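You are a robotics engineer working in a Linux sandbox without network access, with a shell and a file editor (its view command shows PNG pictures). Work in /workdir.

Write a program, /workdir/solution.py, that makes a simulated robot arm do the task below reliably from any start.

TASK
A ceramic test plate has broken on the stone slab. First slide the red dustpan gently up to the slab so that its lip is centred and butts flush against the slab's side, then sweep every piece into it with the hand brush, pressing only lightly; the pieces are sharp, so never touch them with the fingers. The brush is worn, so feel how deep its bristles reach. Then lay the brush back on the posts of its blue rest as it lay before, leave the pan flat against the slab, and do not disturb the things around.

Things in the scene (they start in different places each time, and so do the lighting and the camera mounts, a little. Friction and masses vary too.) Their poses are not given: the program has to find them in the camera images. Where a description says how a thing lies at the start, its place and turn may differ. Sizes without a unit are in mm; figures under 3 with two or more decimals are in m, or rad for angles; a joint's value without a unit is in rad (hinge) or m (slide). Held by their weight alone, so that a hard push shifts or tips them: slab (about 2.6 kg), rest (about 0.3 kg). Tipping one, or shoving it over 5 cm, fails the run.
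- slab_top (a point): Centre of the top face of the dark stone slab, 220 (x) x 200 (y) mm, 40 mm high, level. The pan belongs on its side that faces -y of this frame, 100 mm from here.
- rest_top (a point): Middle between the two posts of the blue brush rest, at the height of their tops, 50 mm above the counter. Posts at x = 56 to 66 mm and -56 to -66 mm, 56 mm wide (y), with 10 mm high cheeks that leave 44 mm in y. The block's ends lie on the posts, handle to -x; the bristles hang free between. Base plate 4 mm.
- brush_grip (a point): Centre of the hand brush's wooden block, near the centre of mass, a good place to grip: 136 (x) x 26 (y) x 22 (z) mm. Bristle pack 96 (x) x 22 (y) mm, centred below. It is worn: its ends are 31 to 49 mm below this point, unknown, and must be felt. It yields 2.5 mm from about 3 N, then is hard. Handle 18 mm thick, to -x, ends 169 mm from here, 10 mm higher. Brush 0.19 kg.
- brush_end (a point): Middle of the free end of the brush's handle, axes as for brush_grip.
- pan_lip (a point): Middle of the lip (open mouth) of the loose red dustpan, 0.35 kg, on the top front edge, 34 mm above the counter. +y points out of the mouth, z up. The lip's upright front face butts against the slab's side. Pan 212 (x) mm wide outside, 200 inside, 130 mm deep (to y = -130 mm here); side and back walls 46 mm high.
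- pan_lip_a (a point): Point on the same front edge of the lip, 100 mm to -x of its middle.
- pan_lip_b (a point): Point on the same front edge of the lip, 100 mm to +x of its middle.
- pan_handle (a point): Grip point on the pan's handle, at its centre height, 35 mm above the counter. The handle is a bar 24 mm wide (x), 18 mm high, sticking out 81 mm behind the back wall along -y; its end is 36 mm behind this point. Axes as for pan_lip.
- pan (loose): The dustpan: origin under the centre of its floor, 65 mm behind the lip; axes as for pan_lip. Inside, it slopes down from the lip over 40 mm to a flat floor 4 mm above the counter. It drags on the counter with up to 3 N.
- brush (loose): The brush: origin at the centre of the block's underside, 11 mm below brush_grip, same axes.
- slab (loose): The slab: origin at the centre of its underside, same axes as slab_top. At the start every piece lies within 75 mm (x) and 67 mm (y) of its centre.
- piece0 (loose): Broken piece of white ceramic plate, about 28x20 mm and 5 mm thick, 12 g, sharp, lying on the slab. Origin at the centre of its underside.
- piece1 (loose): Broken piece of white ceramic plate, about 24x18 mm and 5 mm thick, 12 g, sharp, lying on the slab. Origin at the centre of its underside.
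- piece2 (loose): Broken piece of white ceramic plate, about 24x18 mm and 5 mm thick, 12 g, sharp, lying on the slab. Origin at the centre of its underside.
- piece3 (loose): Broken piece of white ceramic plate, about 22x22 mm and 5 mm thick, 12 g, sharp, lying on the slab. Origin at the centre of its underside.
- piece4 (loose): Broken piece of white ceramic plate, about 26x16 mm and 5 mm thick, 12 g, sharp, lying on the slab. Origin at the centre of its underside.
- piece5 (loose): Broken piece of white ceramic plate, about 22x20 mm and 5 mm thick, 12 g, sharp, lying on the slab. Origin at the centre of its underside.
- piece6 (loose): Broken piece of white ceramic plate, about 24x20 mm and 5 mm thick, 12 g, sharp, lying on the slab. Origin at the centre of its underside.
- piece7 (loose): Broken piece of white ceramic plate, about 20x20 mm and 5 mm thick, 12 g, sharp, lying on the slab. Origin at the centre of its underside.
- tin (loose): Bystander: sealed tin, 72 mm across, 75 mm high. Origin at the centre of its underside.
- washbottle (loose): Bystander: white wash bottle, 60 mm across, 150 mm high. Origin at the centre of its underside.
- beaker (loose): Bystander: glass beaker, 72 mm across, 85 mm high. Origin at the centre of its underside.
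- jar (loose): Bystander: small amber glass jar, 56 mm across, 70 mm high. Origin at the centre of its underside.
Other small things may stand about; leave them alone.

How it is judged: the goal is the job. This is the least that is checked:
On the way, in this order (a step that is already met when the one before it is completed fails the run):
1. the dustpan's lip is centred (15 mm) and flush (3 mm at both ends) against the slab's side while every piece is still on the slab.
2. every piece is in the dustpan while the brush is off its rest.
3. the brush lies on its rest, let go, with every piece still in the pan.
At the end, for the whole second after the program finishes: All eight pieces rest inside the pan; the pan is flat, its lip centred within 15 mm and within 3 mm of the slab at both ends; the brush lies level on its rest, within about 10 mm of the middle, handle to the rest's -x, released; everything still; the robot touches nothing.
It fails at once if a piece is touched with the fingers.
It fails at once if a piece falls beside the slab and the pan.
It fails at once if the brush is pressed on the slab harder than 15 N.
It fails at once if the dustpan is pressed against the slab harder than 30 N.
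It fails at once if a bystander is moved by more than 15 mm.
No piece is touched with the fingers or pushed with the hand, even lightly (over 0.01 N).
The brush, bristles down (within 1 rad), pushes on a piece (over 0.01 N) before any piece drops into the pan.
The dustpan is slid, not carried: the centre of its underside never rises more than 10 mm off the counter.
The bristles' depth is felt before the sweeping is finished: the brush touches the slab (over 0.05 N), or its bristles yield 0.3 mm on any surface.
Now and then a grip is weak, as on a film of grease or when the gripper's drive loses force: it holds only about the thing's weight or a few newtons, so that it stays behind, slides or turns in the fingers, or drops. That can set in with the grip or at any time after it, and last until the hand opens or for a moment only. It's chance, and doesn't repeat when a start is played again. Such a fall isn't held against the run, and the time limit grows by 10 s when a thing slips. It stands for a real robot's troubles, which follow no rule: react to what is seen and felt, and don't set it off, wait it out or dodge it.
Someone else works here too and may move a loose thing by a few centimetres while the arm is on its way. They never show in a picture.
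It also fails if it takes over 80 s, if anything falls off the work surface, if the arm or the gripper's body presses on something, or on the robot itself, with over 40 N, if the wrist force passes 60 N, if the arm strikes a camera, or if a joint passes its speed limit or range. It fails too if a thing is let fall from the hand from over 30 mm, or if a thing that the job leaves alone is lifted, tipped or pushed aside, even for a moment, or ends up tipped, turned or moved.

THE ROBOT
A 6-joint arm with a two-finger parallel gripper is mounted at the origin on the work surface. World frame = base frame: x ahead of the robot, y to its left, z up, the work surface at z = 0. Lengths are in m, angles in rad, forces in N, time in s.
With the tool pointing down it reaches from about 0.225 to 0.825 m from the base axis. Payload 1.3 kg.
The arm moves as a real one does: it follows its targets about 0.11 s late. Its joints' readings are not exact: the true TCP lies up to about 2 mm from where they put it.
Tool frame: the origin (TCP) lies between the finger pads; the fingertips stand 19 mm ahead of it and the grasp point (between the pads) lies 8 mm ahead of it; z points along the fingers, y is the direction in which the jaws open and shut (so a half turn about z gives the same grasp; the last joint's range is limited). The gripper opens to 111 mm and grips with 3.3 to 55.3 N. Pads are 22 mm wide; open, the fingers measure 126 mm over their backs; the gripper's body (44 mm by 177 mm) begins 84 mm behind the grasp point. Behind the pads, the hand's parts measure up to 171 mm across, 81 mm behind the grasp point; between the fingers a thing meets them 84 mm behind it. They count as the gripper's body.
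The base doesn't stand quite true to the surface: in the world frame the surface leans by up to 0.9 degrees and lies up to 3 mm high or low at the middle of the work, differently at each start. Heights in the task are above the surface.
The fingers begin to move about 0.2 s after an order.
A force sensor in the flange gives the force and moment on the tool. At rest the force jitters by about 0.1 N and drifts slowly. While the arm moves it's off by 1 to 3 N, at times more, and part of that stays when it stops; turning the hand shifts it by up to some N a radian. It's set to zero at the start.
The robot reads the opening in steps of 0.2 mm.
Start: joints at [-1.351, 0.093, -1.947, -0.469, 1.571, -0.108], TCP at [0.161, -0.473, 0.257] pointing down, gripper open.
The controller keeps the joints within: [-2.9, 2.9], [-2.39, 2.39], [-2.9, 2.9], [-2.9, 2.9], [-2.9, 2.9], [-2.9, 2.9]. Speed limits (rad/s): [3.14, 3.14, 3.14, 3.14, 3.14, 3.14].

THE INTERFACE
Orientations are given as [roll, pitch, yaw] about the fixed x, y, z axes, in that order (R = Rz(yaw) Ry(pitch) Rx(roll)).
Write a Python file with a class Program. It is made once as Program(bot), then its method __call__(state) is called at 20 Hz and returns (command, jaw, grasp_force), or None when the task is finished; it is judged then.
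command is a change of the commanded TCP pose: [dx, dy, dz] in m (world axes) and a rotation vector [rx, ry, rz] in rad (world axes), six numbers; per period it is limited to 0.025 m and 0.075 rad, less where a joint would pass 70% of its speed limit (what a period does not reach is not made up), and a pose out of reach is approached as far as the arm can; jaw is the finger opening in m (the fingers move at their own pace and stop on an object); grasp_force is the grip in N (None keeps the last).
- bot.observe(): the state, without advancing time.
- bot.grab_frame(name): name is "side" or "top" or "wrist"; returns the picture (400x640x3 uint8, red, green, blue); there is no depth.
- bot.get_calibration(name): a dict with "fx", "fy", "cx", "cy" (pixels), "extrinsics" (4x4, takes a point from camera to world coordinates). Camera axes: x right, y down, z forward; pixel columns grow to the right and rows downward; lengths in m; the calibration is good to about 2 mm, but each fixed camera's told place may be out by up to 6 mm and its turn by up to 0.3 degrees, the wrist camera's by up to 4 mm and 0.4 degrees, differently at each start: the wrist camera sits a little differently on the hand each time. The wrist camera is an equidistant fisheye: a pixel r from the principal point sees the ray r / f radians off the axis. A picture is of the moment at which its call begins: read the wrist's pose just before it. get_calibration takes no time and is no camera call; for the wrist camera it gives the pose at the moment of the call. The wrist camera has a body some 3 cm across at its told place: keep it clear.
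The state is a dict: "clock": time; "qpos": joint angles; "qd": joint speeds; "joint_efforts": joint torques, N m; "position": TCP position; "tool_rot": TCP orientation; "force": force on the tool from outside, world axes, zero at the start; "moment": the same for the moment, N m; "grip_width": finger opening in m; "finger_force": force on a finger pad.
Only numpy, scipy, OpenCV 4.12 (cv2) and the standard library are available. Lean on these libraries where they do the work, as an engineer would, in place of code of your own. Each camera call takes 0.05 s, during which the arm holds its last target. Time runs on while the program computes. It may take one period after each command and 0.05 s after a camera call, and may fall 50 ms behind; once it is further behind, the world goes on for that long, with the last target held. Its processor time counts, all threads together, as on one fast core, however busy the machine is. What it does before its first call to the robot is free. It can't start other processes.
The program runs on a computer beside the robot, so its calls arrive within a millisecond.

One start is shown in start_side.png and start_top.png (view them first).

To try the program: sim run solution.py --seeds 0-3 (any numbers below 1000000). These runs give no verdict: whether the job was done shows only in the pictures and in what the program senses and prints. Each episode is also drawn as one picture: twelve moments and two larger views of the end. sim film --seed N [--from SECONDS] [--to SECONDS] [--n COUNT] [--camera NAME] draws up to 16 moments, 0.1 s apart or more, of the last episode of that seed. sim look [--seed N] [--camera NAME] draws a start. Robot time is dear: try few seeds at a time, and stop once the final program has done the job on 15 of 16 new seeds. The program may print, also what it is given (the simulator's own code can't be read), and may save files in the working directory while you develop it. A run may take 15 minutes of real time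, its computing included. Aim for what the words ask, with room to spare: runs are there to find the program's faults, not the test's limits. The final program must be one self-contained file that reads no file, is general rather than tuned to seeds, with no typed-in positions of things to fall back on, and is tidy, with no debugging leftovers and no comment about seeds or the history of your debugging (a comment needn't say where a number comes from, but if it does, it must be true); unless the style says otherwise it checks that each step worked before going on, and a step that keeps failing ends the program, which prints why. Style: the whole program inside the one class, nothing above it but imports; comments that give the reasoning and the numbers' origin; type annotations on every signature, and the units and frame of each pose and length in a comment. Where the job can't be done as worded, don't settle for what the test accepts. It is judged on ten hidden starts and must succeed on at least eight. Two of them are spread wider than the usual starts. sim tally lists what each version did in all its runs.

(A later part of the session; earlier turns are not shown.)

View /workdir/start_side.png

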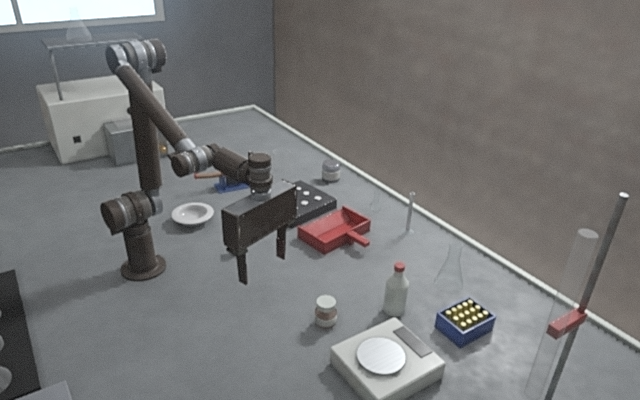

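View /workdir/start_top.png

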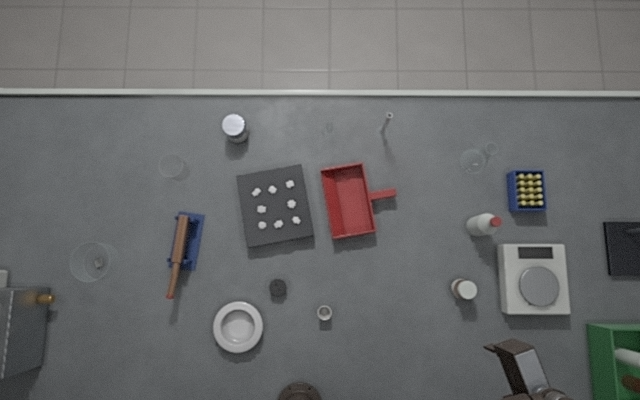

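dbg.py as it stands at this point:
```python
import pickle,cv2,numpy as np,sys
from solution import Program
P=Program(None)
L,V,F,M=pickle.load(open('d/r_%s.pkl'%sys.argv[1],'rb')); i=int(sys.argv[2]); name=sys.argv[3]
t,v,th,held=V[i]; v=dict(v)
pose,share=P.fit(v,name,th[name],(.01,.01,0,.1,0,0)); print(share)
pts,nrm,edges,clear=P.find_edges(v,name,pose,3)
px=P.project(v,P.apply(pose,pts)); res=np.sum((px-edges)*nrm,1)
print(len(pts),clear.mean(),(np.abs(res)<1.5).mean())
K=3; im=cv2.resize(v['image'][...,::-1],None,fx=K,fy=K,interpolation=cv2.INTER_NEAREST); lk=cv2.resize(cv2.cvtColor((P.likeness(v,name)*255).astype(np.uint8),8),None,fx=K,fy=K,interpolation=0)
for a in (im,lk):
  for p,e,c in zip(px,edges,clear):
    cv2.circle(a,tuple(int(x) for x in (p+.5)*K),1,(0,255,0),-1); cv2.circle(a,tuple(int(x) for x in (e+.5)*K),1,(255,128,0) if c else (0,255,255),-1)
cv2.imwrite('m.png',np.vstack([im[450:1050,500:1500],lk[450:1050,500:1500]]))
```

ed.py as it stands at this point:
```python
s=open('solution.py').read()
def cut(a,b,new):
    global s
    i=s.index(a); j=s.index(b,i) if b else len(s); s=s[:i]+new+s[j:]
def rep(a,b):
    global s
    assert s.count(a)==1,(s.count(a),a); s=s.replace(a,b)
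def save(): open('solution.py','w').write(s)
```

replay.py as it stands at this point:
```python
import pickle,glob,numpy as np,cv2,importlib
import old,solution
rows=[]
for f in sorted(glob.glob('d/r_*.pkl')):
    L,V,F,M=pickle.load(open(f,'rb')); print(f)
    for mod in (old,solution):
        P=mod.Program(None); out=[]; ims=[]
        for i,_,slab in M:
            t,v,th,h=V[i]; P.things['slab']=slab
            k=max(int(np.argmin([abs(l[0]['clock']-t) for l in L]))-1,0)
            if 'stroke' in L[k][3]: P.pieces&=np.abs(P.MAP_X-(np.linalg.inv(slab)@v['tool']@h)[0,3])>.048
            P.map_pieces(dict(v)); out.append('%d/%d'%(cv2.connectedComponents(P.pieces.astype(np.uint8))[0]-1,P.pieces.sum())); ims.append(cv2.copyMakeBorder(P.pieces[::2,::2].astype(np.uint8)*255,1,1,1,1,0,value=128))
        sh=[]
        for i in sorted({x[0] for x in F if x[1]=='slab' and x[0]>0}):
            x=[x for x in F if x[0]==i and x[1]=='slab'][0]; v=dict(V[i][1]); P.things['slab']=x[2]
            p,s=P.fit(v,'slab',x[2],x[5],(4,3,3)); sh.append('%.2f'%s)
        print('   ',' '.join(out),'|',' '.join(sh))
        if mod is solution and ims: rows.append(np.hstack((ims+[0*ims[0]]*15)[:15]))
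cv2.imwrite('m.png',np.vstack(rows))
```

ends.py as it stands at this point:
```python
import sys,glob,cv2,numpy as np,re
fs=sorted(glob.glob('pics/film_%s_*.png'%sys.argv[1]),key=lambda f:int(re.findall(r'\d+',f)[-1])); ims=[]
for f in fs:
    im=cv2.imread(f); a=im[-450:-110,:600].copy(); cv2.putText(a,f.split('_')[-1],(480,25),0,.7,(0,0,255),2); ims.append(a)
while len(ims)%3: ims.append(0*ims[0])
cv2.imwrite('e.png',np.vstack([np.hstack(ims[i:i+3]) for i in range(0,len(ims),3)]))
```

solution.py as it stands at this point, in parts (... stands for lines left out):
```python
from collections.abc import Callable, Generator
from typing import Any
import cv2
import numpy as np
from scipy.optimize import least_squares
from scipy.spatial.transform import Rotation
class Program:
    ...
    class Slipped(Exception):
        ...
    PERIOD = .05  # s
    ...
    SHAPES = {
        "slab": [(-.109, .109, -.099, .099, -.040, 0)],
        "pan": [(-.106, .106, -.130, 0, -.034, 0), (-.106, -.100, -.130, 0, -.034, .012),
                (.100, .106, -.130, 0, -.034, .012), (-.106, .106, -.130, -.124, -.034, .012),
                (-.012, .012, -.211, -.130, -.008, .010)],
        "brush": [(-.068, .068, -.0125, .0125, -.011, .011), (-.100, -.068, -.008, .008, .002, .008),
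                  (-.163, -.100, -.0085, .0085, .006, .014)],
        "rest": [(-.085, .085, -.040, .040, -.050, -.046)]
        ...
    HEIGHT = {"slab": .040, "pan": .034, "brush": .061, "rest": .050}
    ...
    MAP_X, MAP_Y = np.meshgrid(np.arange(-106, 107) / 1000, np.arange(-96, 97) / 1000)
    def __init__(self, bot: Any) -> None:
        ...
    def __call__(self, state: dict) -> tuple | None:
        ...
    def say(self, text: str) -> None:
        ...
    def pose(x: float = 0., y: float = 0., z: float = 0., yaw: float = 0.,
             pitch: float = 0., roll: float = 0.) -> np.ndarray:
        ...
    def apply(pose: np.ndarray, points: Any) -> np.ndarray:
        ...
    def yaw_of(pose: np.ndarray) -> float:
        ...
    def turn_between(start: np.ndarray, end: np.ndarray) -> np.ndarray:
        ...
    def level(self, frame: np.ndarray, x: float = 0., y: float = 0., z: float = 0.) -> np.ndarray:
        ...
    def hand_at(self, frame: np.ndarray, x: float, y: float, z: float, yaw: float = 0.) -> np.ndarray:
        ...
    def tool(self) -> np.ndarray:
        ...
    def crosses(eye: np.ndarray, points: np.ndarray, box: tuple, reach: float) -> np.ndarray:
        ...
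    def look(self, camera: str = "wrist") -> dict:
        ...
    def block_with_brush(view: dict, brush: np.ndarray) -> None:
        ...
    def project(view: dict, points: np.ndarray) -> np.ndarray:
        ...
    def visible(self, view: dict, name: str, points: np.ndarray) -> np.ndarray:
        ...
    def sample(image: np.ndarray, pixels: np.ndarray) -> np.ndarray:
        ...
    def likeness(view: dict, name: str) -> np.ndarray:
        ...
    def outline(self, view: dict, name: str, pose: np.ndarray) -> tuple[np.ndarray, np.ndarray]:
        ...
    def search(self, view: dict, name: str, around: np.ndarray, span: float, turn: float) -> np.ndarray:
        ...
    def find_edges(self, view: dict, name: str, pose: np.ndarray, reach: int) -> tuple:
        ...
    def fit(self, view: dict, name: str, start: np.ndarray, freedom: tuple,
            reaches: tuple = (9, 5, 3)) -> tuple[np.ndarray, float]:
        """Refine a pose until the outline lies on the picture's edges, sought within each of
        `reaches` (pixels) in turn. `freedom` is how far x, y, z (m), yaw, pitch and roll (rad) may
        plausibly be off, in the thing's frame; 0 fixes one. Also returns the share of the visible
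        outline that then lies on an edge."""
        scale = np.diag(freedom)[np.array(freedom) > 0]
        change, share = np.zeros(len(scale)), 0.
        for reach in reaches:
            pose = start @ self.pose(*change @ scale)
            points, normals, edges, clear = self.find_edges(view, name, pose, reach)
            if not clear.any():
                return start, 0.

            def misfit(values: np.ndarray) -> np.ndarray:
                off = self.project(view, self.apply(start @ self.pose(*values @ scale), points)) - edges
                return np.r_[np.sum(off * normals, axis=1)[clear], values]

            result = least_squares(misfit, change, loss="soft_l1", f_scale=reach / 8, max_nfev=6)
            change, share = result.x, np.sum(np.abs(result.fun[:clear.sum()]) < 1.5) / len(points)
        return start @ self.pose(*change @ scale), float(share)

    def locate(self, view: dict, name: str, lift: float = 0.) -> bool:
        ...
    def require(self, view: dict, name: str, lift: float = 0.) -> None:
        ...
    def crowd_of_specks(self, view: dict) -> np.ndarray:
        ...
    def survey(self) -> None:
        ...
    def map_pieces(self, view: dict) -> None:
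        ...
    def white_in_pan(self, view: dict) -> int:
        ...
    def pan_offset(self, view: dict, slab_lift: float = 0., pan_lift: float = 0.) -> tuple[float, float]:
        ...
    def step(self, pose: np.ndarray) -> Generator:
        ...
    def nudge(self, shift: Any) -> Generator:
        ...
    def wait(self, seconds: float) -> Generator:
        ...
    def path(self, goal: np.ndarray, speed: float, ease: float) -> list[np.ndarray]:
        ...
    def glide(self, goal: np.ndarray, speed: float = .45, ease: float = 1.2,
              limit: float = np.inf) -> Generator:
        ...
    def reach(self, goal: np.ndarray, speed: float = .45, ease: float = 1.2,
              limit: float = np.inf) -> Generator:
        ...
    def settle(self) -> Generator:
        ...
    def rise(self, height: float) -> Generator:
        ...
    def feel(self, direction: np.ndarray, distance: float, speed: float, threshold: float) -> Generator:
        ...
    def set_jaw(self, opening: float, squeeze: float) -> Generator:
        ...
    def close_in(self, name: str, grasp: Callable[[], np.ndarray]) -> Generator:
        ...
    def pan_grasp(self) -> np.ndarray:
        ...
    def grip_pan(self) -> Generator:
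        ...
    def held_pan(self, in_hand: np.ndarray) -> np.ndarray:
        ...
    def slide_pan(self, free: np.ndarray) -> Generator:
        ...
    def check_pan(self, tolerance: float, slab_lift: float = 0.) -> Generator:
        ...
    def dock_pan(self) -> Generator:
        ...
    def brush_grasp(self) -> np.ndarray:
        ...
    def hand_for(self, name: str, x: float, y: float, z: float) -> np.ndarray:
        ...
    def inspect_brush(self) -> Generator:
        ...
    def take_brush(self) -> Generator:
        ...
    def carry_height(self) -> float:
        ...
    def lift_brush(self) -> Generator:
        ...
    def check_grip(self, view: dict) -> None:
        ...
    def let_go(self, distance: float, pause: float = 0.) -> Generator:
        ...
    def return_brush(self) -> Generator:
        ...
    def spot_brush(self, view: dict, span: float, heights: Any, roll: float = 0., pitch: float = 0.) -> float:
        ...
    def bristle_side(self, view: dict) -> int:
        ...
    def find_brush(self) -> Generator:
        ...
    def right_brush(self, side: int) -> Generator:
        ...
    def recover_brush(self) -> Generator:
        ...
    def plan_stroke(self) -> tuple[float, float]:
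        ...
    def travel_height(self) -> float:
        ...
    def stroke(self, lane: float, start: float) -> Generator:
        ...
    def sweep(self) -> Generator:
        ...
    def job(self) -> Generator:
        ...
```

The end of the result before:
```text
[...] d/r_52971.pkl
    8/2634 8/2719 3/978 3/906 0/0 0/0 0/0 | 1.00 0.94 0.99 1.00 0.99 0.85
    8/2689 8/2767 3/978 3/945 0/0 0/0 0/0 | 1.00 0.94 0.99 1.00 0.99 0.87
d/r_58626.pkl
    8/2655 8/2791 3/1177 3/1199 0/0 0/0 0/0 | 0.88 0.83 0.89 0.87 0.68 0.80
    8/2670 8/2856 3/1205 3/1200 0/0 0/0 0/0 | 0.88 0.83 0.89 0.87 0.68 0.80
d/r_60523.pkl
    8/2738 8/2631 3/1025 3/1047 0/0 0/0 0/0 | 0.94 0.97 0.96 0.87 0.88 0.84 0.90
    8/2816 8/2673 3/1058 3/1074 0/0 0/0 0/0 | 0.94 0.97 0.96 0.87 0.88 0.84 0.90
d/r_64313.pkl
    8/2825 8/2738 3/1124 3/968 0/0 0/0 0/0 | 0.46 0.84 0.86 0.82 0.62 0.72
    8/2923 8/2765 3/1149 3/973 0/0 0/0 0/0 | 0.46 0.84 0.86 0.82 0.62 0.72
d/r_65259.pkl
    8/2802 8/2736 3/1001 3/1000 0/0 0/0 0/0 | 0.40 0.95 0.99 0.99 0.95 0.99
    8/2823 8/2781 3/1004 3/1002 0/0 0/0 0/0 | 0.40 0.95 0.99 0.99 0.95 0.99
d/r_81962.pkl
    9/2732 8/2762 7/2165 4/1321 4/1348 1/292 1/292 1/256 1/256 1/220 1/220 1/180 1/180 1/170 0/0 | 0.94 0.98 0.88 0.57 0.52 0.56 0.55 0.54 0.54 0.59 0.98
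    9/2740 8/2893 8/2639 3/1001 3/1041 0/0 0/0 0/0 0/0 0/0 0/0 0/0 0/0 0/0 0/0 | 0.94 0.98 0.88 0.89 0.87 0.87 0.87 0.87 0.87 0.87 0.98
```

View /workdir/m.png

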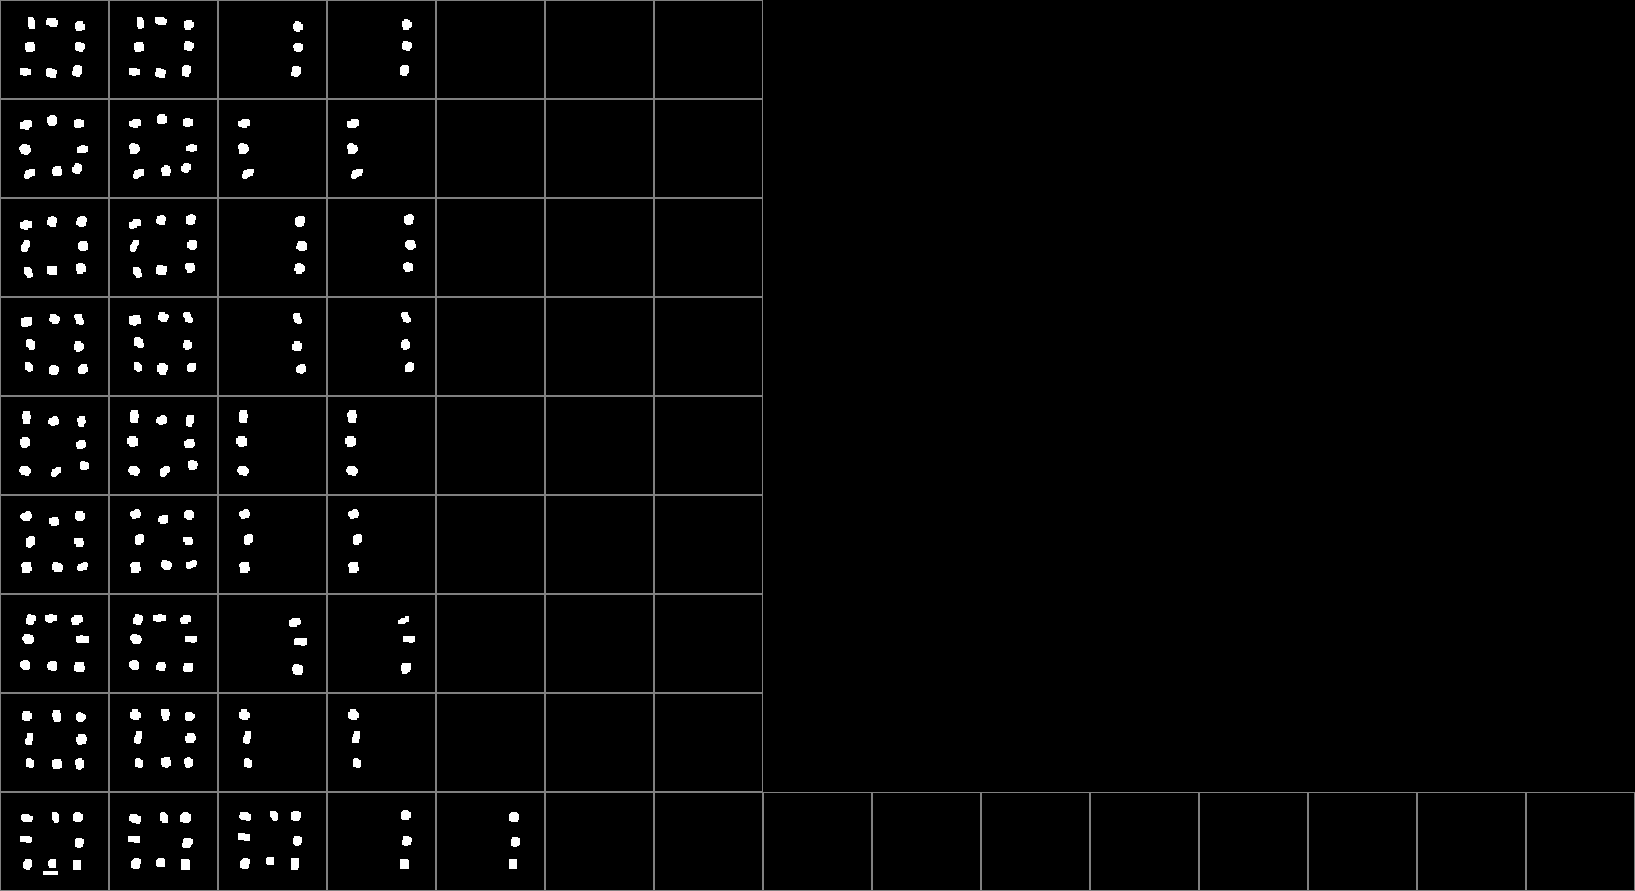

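```bash
cd /workdir && export OMP_NUM_THREADS=1 OPENBLAS_NUM_THREADS=1; cat > dbg.py <<'EOF'
import pickle,cv2,numpy as np,sys
from solution import Program
P=Program(None); ims=[]
for a in sys.argv[1:]:
    f,k=a.split(':'); L,V,F,M=pickle.load(open('d/r_%s.pkl'%f,'rb')); name='slab'
    i=sorted({x[0] for x in F if x[1]=='slab' and x[0]>0})[int(k)]
    t,v,th,held=V[i]; v=dict(v)
    pose,share=P.fit(v,name,th[name],(.01,.01,0,.1,0,0),(4,3,3))
    pts,nrm,edges,clear=P.find_edges(v,name,pose,3)
    px=P.project(v,P.apply(pose,pts)); res=np.sum((px-edges)*nrm,1)
    print(a,share,len(pts),clear.mean(),(np.abs(res)<1.5).mean(),th['slab'][2,3],th['pan'][2,3])
    K=1.5; im=cv2.resize(v['image'][...,::-1],None,fx=K,fy=K)
    for p,e,c,r in zip(px,edges,clear,res):
        cv2.circle(im,tuple(int(x) for x in (p+.5)*K),1,(0,255,0) if c and abs(r)<1.5 else (0,255,255) if not c else (255,0,255),-1)
    ims.append(im)
cv2.imwrite('m.png',np.vstack([np.hstack(ims[i:i+2]) for i in range(0,len(ims),2)]))
EOF
python3 dbg.py 58626:4 64313:4 64313:5 21033:4
```

View /workdir/m.png

```text
58626:4 0.6842105263157895 171 1.0 0.672514619883041 0.039073028822897746 0.035346594232030286
64313:4 0.621301775147929 169 0.9467455621301775 0.6272189349112426 0.04070160489823229 0.03850127385223987
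64313:5 0.7181467181467182 259 0.9961389961389961 0.7451737451737451 0.04070160489823229 0.03850127385223987
21033:4 0.7771084337349398 166 1.0 0.7831325301204819 0.04039545453032443 0.036250907926738914
```

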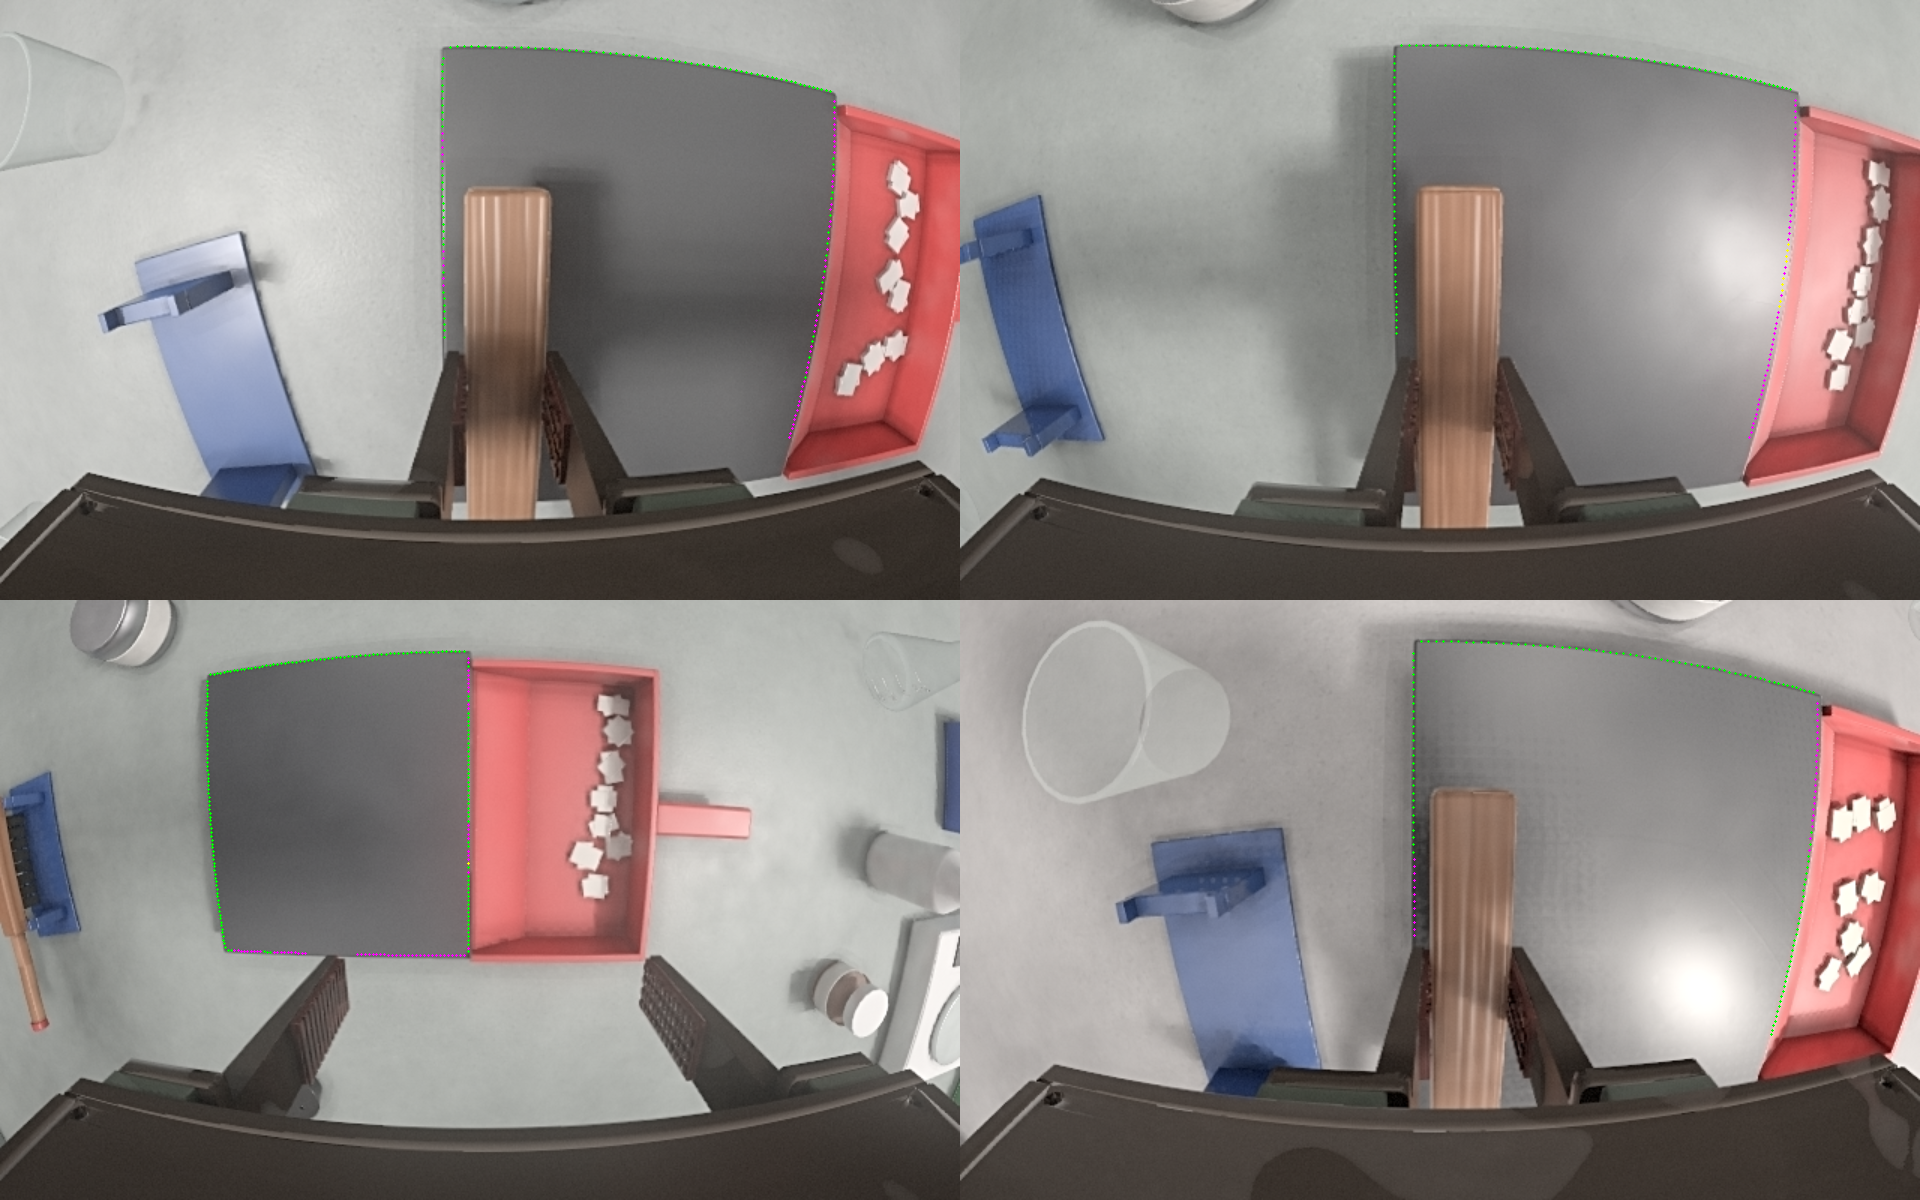

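```bash
cd /workdir && export OMP_NUM_THREADS=1 OPENBLAS_NUM_THREADS=1; cat > e4.py <<'EOF'
from ed import *
rep('''        change, share = np.zeros(len(scale)), 0.
''','''        change, share = np.zeros(len(scale)), 0.
        # Pixels. From close by, the wide slab looks that much off size if its height is 2 mm out.
        slack = 2.5 if name == "slab" else 1.5
''')
rep('''[:clear.sum()]) < 1.5)''','''[:clear.sum()]) < slack)''')
save()
EOF
python3 e4.py; awk 'length>110{print FILENAME": "FNR": "length}' solution.py; python3 replay.py | cut -d'|' -f2 | awk 'NR%3!=2'; sim run solution.py --seeds 110-115 | tee o.txt; n=$(grep -o 'film_[0-9]*' o.txt | head -1 | cut -d_ -f2); python3 ends.py $n; sim tally | tail -1
```

View /workdir/e.png

```text
d/r_21033.pkl
 0.98 1.00 0.98 0.99 0.96 1.00
d/r_33241.pkl
 
d/r_44001.pkl
 0.93 1.00 1.00 1.00 1.00 0.99
d/r_52496.pkl
 1.00 1.00 0.99 0.99 0.98 1.00
d/r_52971.pkl
 1.00 0.97 1.00 1.00 1.00 0.97
d/r_58626.pkl
 0.91 1.00 0.89 0.89 1.00 1.00
d/r_60523.pkl
 0.94 0.99 1.00 0.91 0.91 0.91 1.00
d/r_64313.pkl
 0.46 1.00 0.86 0.82 0.66 0.95
d/r_65259.pkl
 0.69 1.00 1.00 1.00 1.00 1.00
d/r_81962.pkl
 0.95 1.00 0.88 0.92 0.87 0.88 0.89 0.88 0.88 0.90 1.00
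seed 110: ran (47.82 s, 0.57 s of it while the program computed)
  peaks (forces smoothed over 0.04 s; joint_speed as a share of its limit): {'wrist_N': 7.41, 'joint_speed': 0.38}
  printed:
     13.5 s  the lip is -2.0 mm off centre and -1.8 mm from the slab
     23.9 s  the bristles reach 38.4 mm deep; sweeping at x = +35 mm
     31.5 s  the bristles reach 37.1 mm deep; sweeping at x = -29 mm
     44.5 s  the brush lies 2.7 mm from the middle of its rest
     46.5 s  the lip is -2.2 mm off centre and -0.9 mm from the slab
     46.5 s  done: the slab is clear and 2899 mm^2 of ceramic lie in the pan
seed 111: ran (45.61 s, 0.36 s of it while the program computed)
  peaks (forces smoothed over 0.04 s; joint_speed as a share of its limit): {'wrist_N': 8.26, 'joint_speed': 0.37}
  printed:
     14.5 s  the lip is -1.3 mm off centre and -0.5 mm from the slab
     23.3 s  the bristles reach 40.9 mm deep; sweeping at x = +28 mm
     31.1 s  the bristles reach 39.8 mm deep; sweeping at x = -33 mm
     42.7 s  the brush lies 1.5 mm from the middle of its rest
     44.3 s  the lip is -1.4 mm off centre and 0.1 mm from the slab
     44.3 s  done: the slab is clear and 2869 mm^2 of ceramic lie in the pan
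seed 112: ran (49.55 s, 0.5 s of it while the program computed)
  peaks (forces smoothed over 0.04 s; joint_speed as a share of its limit): {'wrist_N': 5.34, 'joint_speed': 0.48}
  printed:
     14.3 s  the lip is -0.4 mm off centre and -0.7 mm from the slab
     25.3 s  the bristles reach 46.5 mm deep; sweeping at x = +24 mm
     32.9 s  the bristles reach 45.8 mm deep; sweeping at x = -27 mm
     46.2 s  the brush lies 2.0 mm from the middle of its rest
     48.2 s  the lip is -0.2 mm off centre and -1.1 mm from the slab
     48.2 s  done: the slab is clear and 2653 mm^2 of ceramic lie in the pan
seed 113: ran (48.36 s, 0.56 s of it while the program computed)
  peaks (forces smoothed over 0.04 s; joint_speed as a share of its limit): {'wrist_N': 7.98, 'joint_speed': 0.45}
  printed:
     13.3 s  the lip is -3.6 mm off centre and -0.6 mm from the slab
     23.8 s  the bristles reach 33.8 mm deep; sweeping at x = -25 mm
     31.4 s  the bristles reach 33.5 mm deep; sweeping at x = +33 mm
     44.9 s  the brush lies 2.4 mm from the middle of its rest
     47.0 s  the lip is -3.8 mm off centre and -0.7 mm from the slab
     47.0 s  done: the slab is clear and 2835 mm^2 of ceramic lie in the pan
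seed 114: ran (48.87 s, 0.42 s of it while the program computed)
  peaks (forces smoothed over 0.04 s; joint_speed as a share of its limit): {'wrist_N': 8.36, 'joint_speed': 0.39}
  printed:
     13.8 s  the lip is -0.4 mm off centre and -0.0 mm from the slab
     24.4 s  the bristles reach 35.0 mm deep; sweeping at x = +27 mm
     32.1 s  the bristles reach 34.4 mm deep; sweeping at x = -40 mm
     45.5 s  the brush lies 1.5 mm from the middle of its rest
     47.5 s  the lip is -0.4 mm off centre and 0.2 mm from the slab
     47.5 s  done: the slab is clear and 2892 mm^2 of ceramic lie in the pan
seed 115: ran (48.86 s, 0.41 s of it while the program computed)
  peaks (forces smoothed over 0.04 s; joint_speed as a share of its limit): {'wrist_N': 8.34, 'joint_speed': 0.39}
  printed:
     14.5 s  the lip is +1.6 mm off centre and -1.5 mm from the slab
     24.8 s  the bristles reach 34.9 mm deep; sweeping at x = -24 mm
     32.4 s  the bristles reach 34.5 mm deep; sweeping at x = +34 mm
     45.5 s  the brush lies 2.4 mm from the middle of its rest
     47.5 s  the lip is +2.0 mm off centre and -0.7 mm from the slab
     47.5 s  done: the slab is clear and 2851 mm^2 of ceramic lie in the pan
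seed 110 drawn, picture: /workdir/pics/film_63_110.png
seed 111 drawn, picture: /workdir/pics/film_63_111.png
seed 112 drawn, picture: /workdir/pics/film_63_112.png
seed 113 drawn, picture: /workdir/pics/film_63_113.png
seed 114 drawn, picture: /workdir/pics/film_63_114.png
seed 115 drawn, picture: /workdir/pics/film_63_115.png
6 run
version 14, solution.py as it stands: 6 runs, on seeds 110-115; peak wrist force 8 N, highest fall 6 mm, largest shift of a thing to be left alone 0 mm
```

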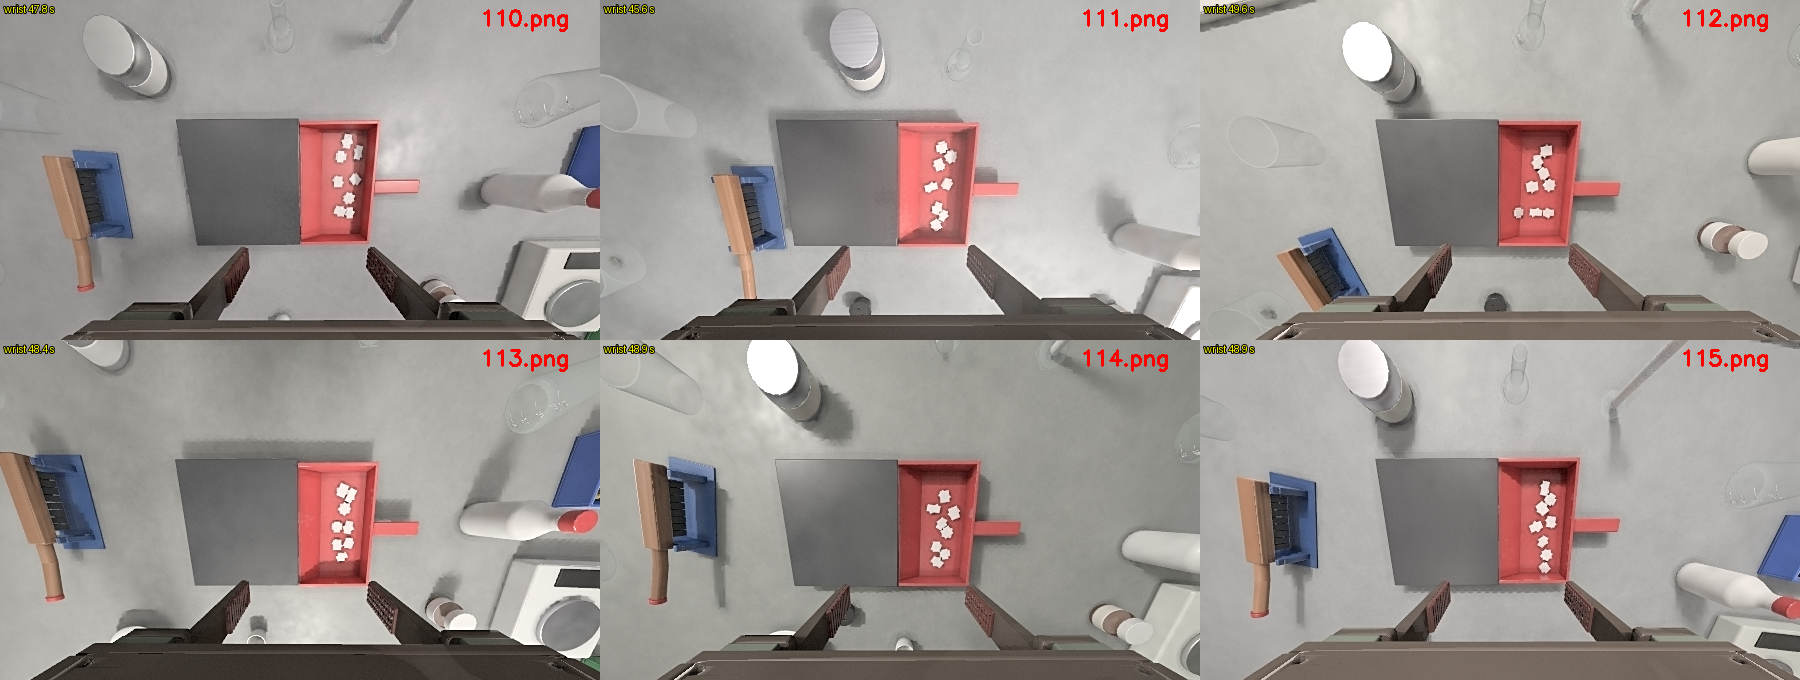

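```bash
cd /workdir && sim run solution.py --seeds 116-120 | tee o.txt | grep -v drawn; n=$(grep -o 'film_[0-9]*' o.txt | head -1 | cut -d_ -f2); python3 ends.py $n; sim tally | tail -1
```

View /workdir/e.png

```text
seed 116: ran (49.14 s, 0.59 s of it while the program computed)
  peaks (forces smoothed over 0.04 s; joint_speed as a share of its limit): {'wrist_N': 7.18, 'joint_speed': 0.38}
  printed:
     14.1 s  the lip is -1.4 mm off centre and -0.6 mm from the slab
     25.1 s  the bristles reach 29.1 mm deep; sweeping at x = +26 mm
     32.9 s  the bristles reach 28.6 mm deep; sweeping at x = -42 mm
     45.9 s  the brush lies 2.3 mm from the middle of its rest
     47.8 s  the lip is -0.7 mm off centre and -1.3 mm from the slab
     47.8 s  done: the slab is clear and 2757 mm^2 of ceramic lie in the pan
seed 117: ran (47.64 s, 0.49 s of it while the program computed)
  peaks (forces smoothed over 0.04 s; joint_speed as a share of its limit): {'wrist_N': 8.22, 'joint_speed': 0.45}
  printed:
     14.2 s  the lip is -1.9 mm off centre and -1.1 mm from the slab
     24.2 s  the bristles reach 38.0 mm deep; sweeping at x = +29 mm
     31.9 s  the bristles reach 37.0 mm deep; sweeping at x = -33 mm
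     44.5 s  the brush lies 2.5 mm from the middle of its rest
     46.3 s  the lip is -1.8 mm off centre and -0.6 mm from the slab
     46.3 s  done: the slab is clear and 2928 mm^2 of ceramic lie in the pan
seed 118: ran (49.78 s, 0.53 s of it while the program computed)
  peaks (forces smoothed over 0.04 s; joint_speed as a share of its limit): {'wrist_N': 8.12, 'joint_speed': 0.37}
  printed:
     14.0 s  the lip is +0.5 mm off centre and -0.9 mm from the slab
     25.0 s  the bristles reach 38.4 mm deep; sweeping at x = +27 mm
     32.7 s  the bristles reach 38.1 mm deep; sweeping at x = -36 mm
     46.2 s  the brush lies 1.8 mm from the middle of its rest
     48.4 s  the lip is +0.7 mm off centre and -1.0 mm from the slab
     48.4 s  done: the slab is clear and 2630 mm^2 of ceramic lie in the pan
seed 119: ran (47.59 s, 0.74 s of it while the program computed)
  peaks (forces smoothed over 0.04 s; joint_speed as a share of its limit): {'wrist_N': 8.85, 'joint_speed': 0.52}
  printed:
     14.6 s  the lip is +0.7 mm off centre and -1.3 mm from the slab
     23.7 s  the bristles reach 44.2 mm deep; sweeping at x = -29 mm
     31.2 s  the bristles reach 44.5 mm deep; sweeping at x = +35 mm
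     44.5 s  the brush lies 1.1 mm from the middle of its rest
     46.2 s  the lip is +1.0 mm off centre and -1.4 mm from the slab
     46.2 s  done: the slab is clear and 2911 mm^2 of ceramic lie in the pan
seed 120: ran (47.72 s, 0.57 s of it while the program computed)
  peaks (forces smoothed over 0.04 s; joint_speed as a share of its limit): {'wrist_N': 8.67, 'joint_speed': 0.4}
  printed:
     14.1 s  the lip is +0.2 mm off centre and -1.3 mm from the slab
     23.9 s  the bristles reach 37.0 mm deep; sweeping at x = -34 mm
     31.5 s  the bristles reach 36.7 mm deep; sweeping at x = +37 mm
     44.6 s  the brush lies 2.8 mm from the middle of its rest
     46.4 s  the lip is -0.2 mm off centre and -1.1 mm from the slab
     46.4 s  done: the slab is clear and 2927 mm^2 of ceramic lie in the pan
5 run
version 14, solution.py as it stands: 11 runs, on seeds 110-120; peak wrist force 9 N, highest fall 6 mm, largest shift of a thing to be left alone 0 mm
```

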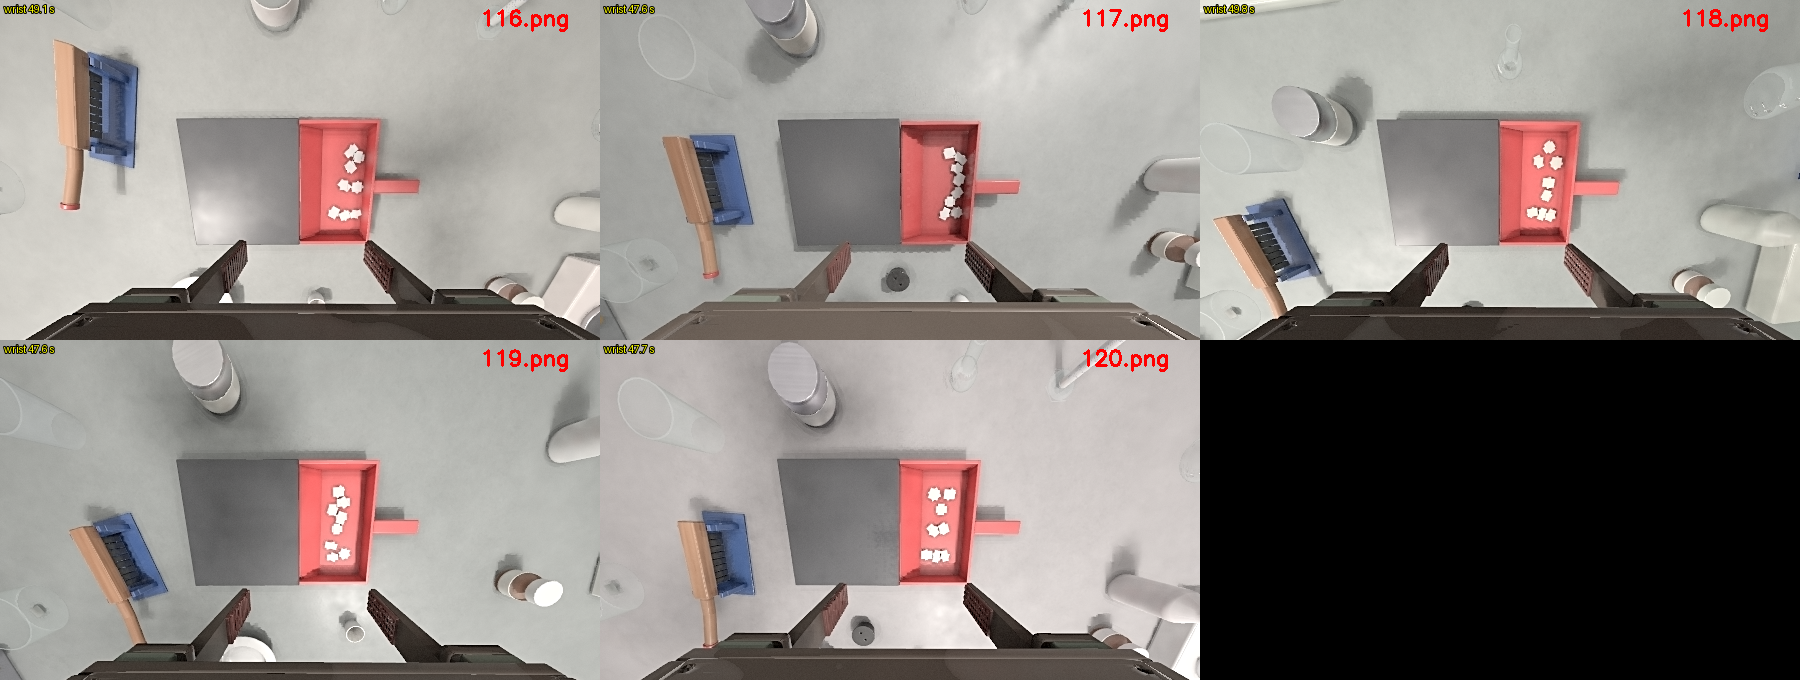

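```bash
cd /workdir && sim run solution.py --seeds 121-125 | tee o.txt | grep -v drawn; n=$(grep -o 'film_[0-9]*' o.txt | head -1 | cut -d_ -f2); python3 ends.py $n; sim tally | tail -5
python3 - <<'EOF'
import cv2,glob,numpy as np
ims=[]
for s in range(110,126):
    f=glob.glob('pics/film_*_%d.png'%s)[-1]; a=cv2.imread(f)[-450:,:600][110:255,275:325]
    a=cv2.resize(a,None,fx=4,fy=4,interpolation=cv2.INTER_NEAREST); cv2.putText(a,str(s),(5,25),0,.7,(0,255,255),2); ims.append(a)
cv2.imwrite('m.png',np.vstack([np.hstack(ims[:8]),np.hstack(ims[8:])]))
EOF
```

View /workdir/e.png

View /workdir/m.png

```text
seed 121: ran (47.28 s, 0.43 s of it while the program computed)
  peaks (forces smoothed over 0.04 s; joint_speed as a share of its limit): {'wrist_N': 7.83, 'joint_speed': 0.42}
  printed:
     14.0 s  the lip is -2.3 mm off centre and -1.1 mm from the slab
     24.1 s  the bristles reach 35.8 mm deep; sweeping at x = +24 mm
     31.6 s  the bristles reach 35.8 mm deep; sweeping at x = -33 mm
     44.2 s  the brush lies 2.3 mm from the middle of its rest
     45.9 s  the lip is -2.5 mm off centre and -1.0 mm from the slab
     45.9 s  done: the slab is clear and 2770 mm^2 of ceramic lie in the pan
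seed 122: ran (48.26 s, 0.46 s of it while the program computed)
  peaks (forces smoothed over 0.04 s; joint_speed as a share of its limit): {'wrist_N': 8.32, 'joint_speed': 0.48}
  printed:
     13.8 s  the lip is -0.8 mm off centre and -0.8 mm from the slab
     24.1 s  the bristles reach 42.9 mm deep; sweeping at x = +28 mm
     31.6 s  the bristles reach 42.8 mm deep; sweeping at x = -31 mm
     44.8 s  the brush lies 2.0 mm from the middle of its rest
     46.9 s  the lip is -1.6 mm off centre and -0.4 mm from the slab
     46.9 s  done: the slab is clear and 2810 mm^2 of ceramic lie in the pan
seed 123: ran (45.68 s, 0.72 s of it while the program computed)
  peaks (forces smoothed over 0.04 s; joint_speed as a share of its limit): {'wrist_N': 5.4, 'joint_speed': 0.46}
  printed:
     14.1 s  the lip is -0.8 mm off centre and -0.4 mm from the slab
     23.4 s  the bristles reach 30.6 mm deep; sweeping at x = -28 mm
     31.0 s  the bristles reach 30.4 mm deep; sweeping at x = +36 mm
     42.7 s  the brush lies 2.7 mm from the middle of its rest
     44.3 s  the lip is -0.8 mm off centre and -0.5 mm from the slab
     44.3 s  done: the slab is clear and 2753 mm^2 of ceramic lie in the pan
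seed 124: ran (48.09 s, 0.69 s of it while the program computed)
  peaks (forces smoothed over 0.04 s; joint_speed as a share of its limit): {'wrist_N': 7.43, 'joint_speed': 0.38}
  printed:
     14.4 s  the lip is -0.7 mm off centre and -1.5 mm from the slab
     24.7 s  the bristles reach 36.1 mm deep; sweeping at x = +29 mm
     32.2 s  the bristles reach 36.2 mm deep; sweeping at x = -35 mm
     44.8 s  the brush lies 2.7 mm from the middle of its rest
     46.7 s  the lip is -1.2 mm off centre and -1.3 mm from the slab
     46.7 s  done: the slab is clear and 2826 mm^2 of ceramic lie in the pan
seed 125: ran (47.35 s, 0.55 s of it while the program computed)
  peaks (forces smoothed over 0.04 s; joint_speed as a share of its limit): {'wrist_N': 6.63, 'joint_speed': 0.41}
  printed:
     14.1 s  the lip is -1.3 mm off centre and -1.3 mm from the slab
     23.4 s  the bristles reach 42.3 mm deep; sweeping at x = -29 mm
     31.0 s  the bristles reach 42.8 mm deep; sweeping at x = +32 mm
     44.2 s  the brush lies 1.4 mm from the middle of its rest
     46.0 s  the lip is -1.5 mm off centre and -0.7 mm from the slab
     46.0 s  done: the slab is clear and 2882 mm^2 of ceramic lie in the pan
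5 run
version 10, dev.py: 8 runs, on seeds 10-17; peak wrist force 9 N, highest fall 6 mm, largest shift of a thing to be left alone 0 mm
version 11, solution.py: 10 runs, on seeds 100-109; peak wrist force 9 N, highest fall 6 mm, largest shift of a thing to be left alone 0 mm
version 12, dev.py: 2 runs, on seeds 106,109; peak wrist force 7 N, highest fall 5 mm, largest shift of a thing to be left alone 0 mm
version 13, dev.py: 2 runs, on seeds 106,109; peak wrist force 8 N, highest fall 6 mm, largest shift of a thing to be left alone 0 mm
version 14, solution.py as it stands: 16 runs, on seeds 110-125; peak wrist force 9 N, highest fall 6 mm, largest shift of a thing to be left alone 0 mm
```

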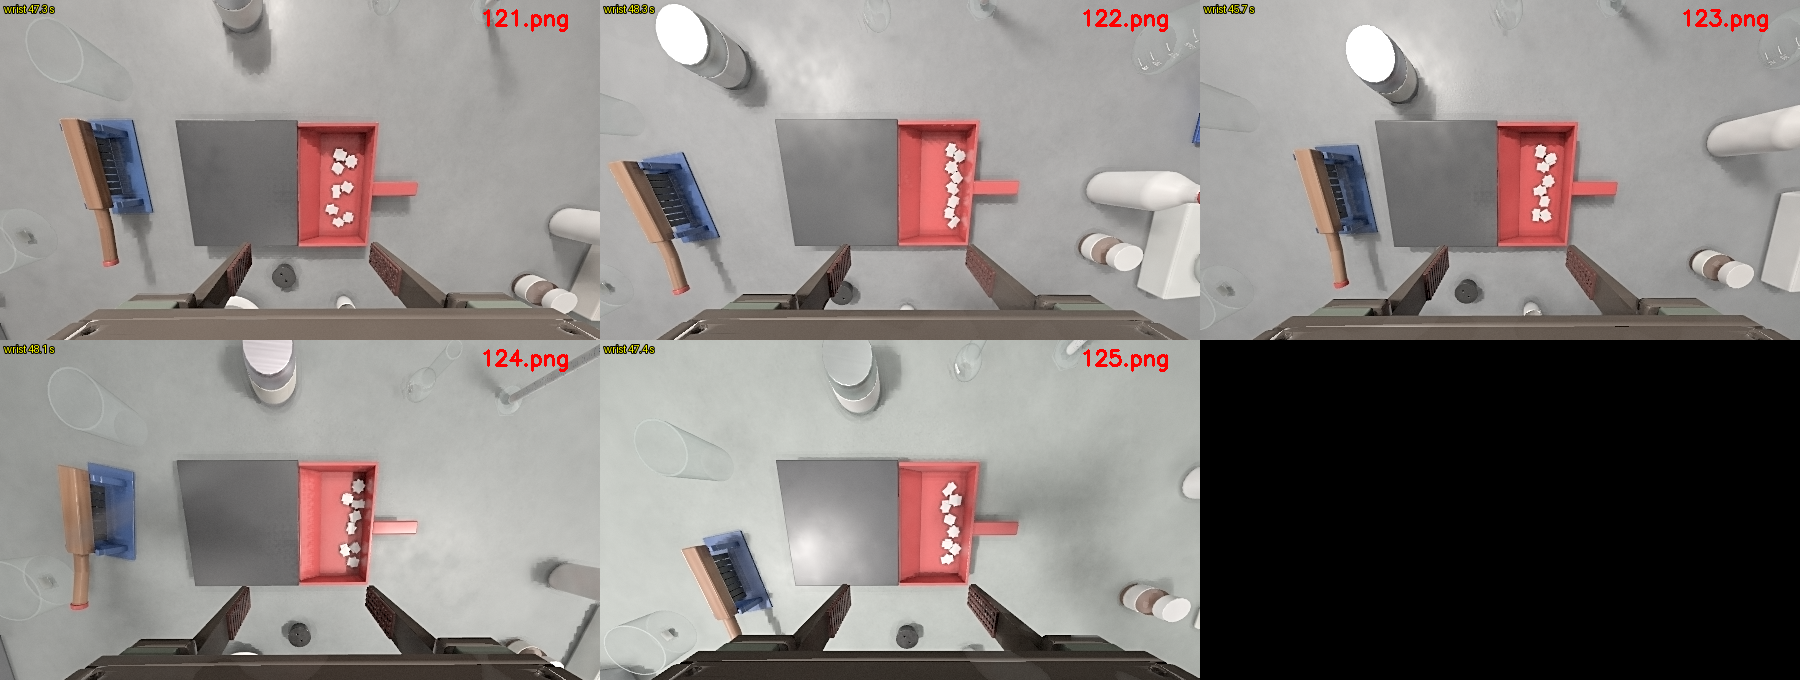

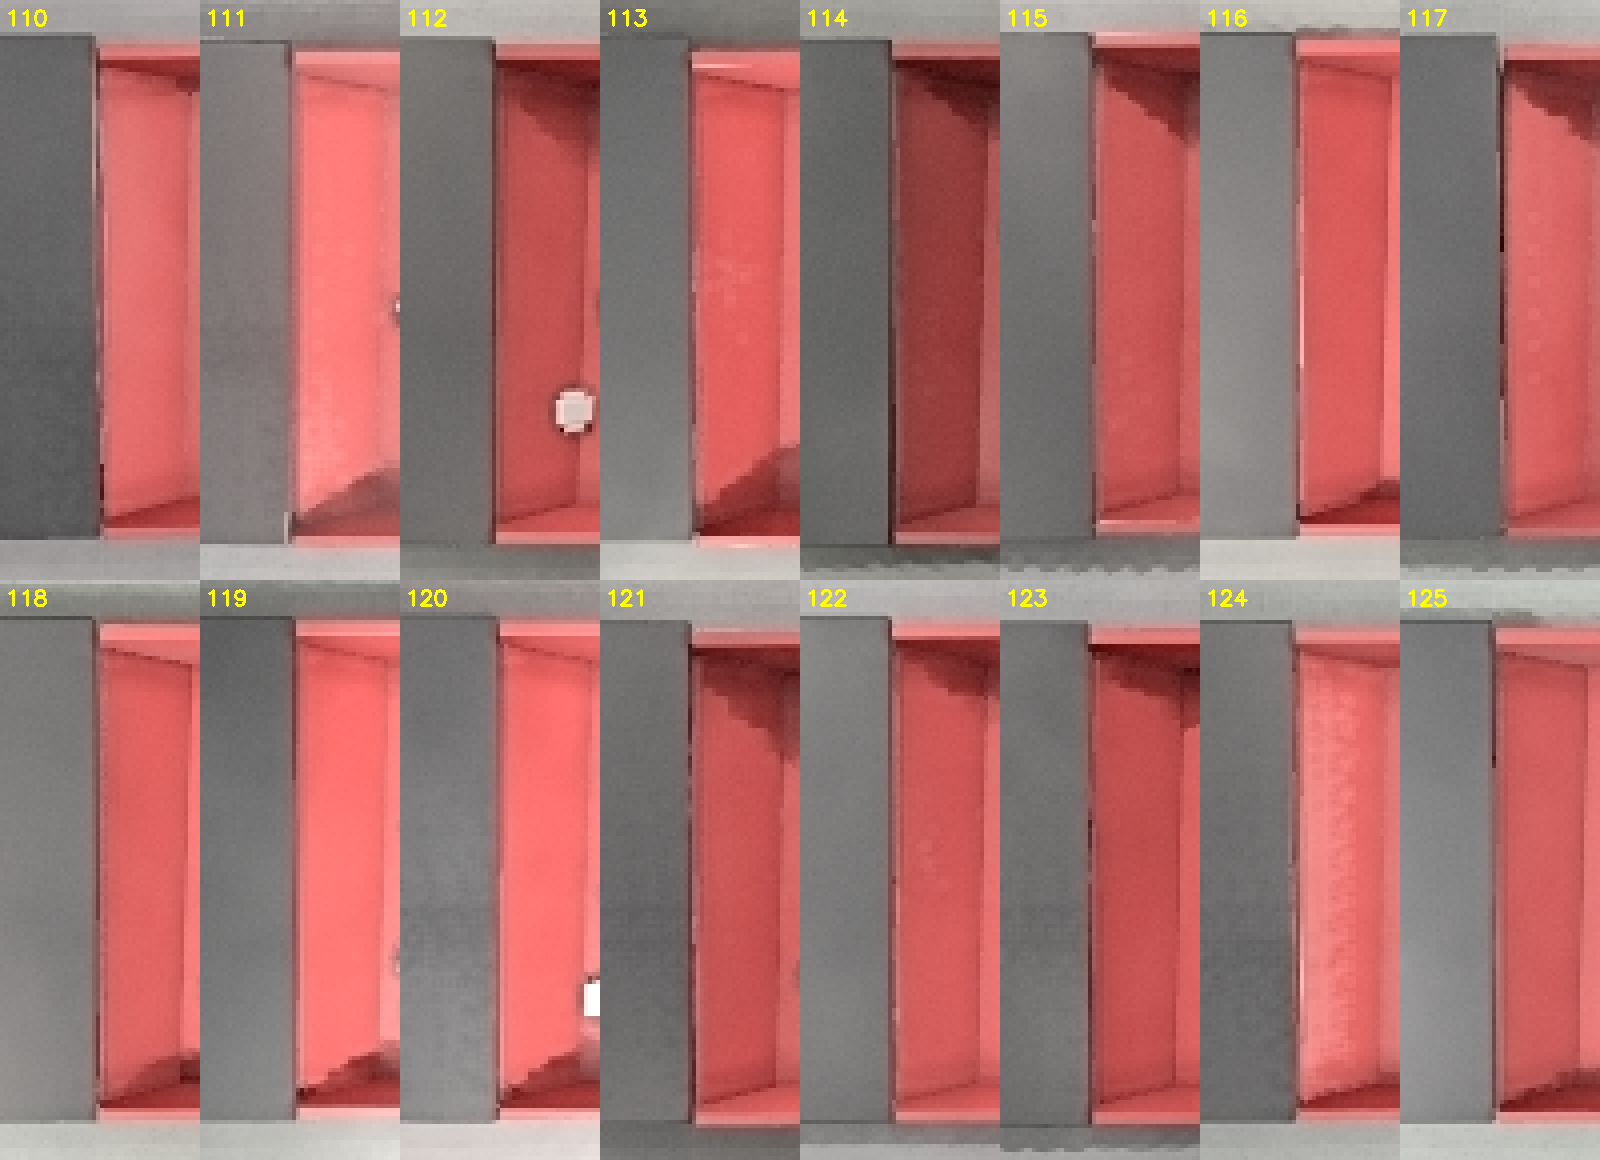

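```bash
cd /workdir && python3 - <<'EOF'
import ast
s=open('solution.py').read(); t=ast.parse(s)
print([type(n).__name__ for n in t.body], len(s.splitlines()))
for n in ast.walk(t):
    if isinstance(n,ast.FunctionDef):
        if n.returns is None or any(a.annotation is None for a in n.args.args if a.arg!='self'): print('unannotated',n.name)
        if s.count(n.name)<2 and not n.name.startswith('__'): print('unused',n.name)
EOF
grep -niE "seed|debug|todo|open\(|pickle|imwrite" solution.py; sim tally | tail -1
```

```text
['ImportFrom', 'ImportFrom', 'Import', 'Import', 'ImportFrom', 'ImportFrom', 'ClassDef'] 897
version 14, solution.py as it stands: 16 runs, on seeds 110-125; peak wrist force 9 N, highest fall 6 mm, largest shift of a thing to be left alone 0 mm
```

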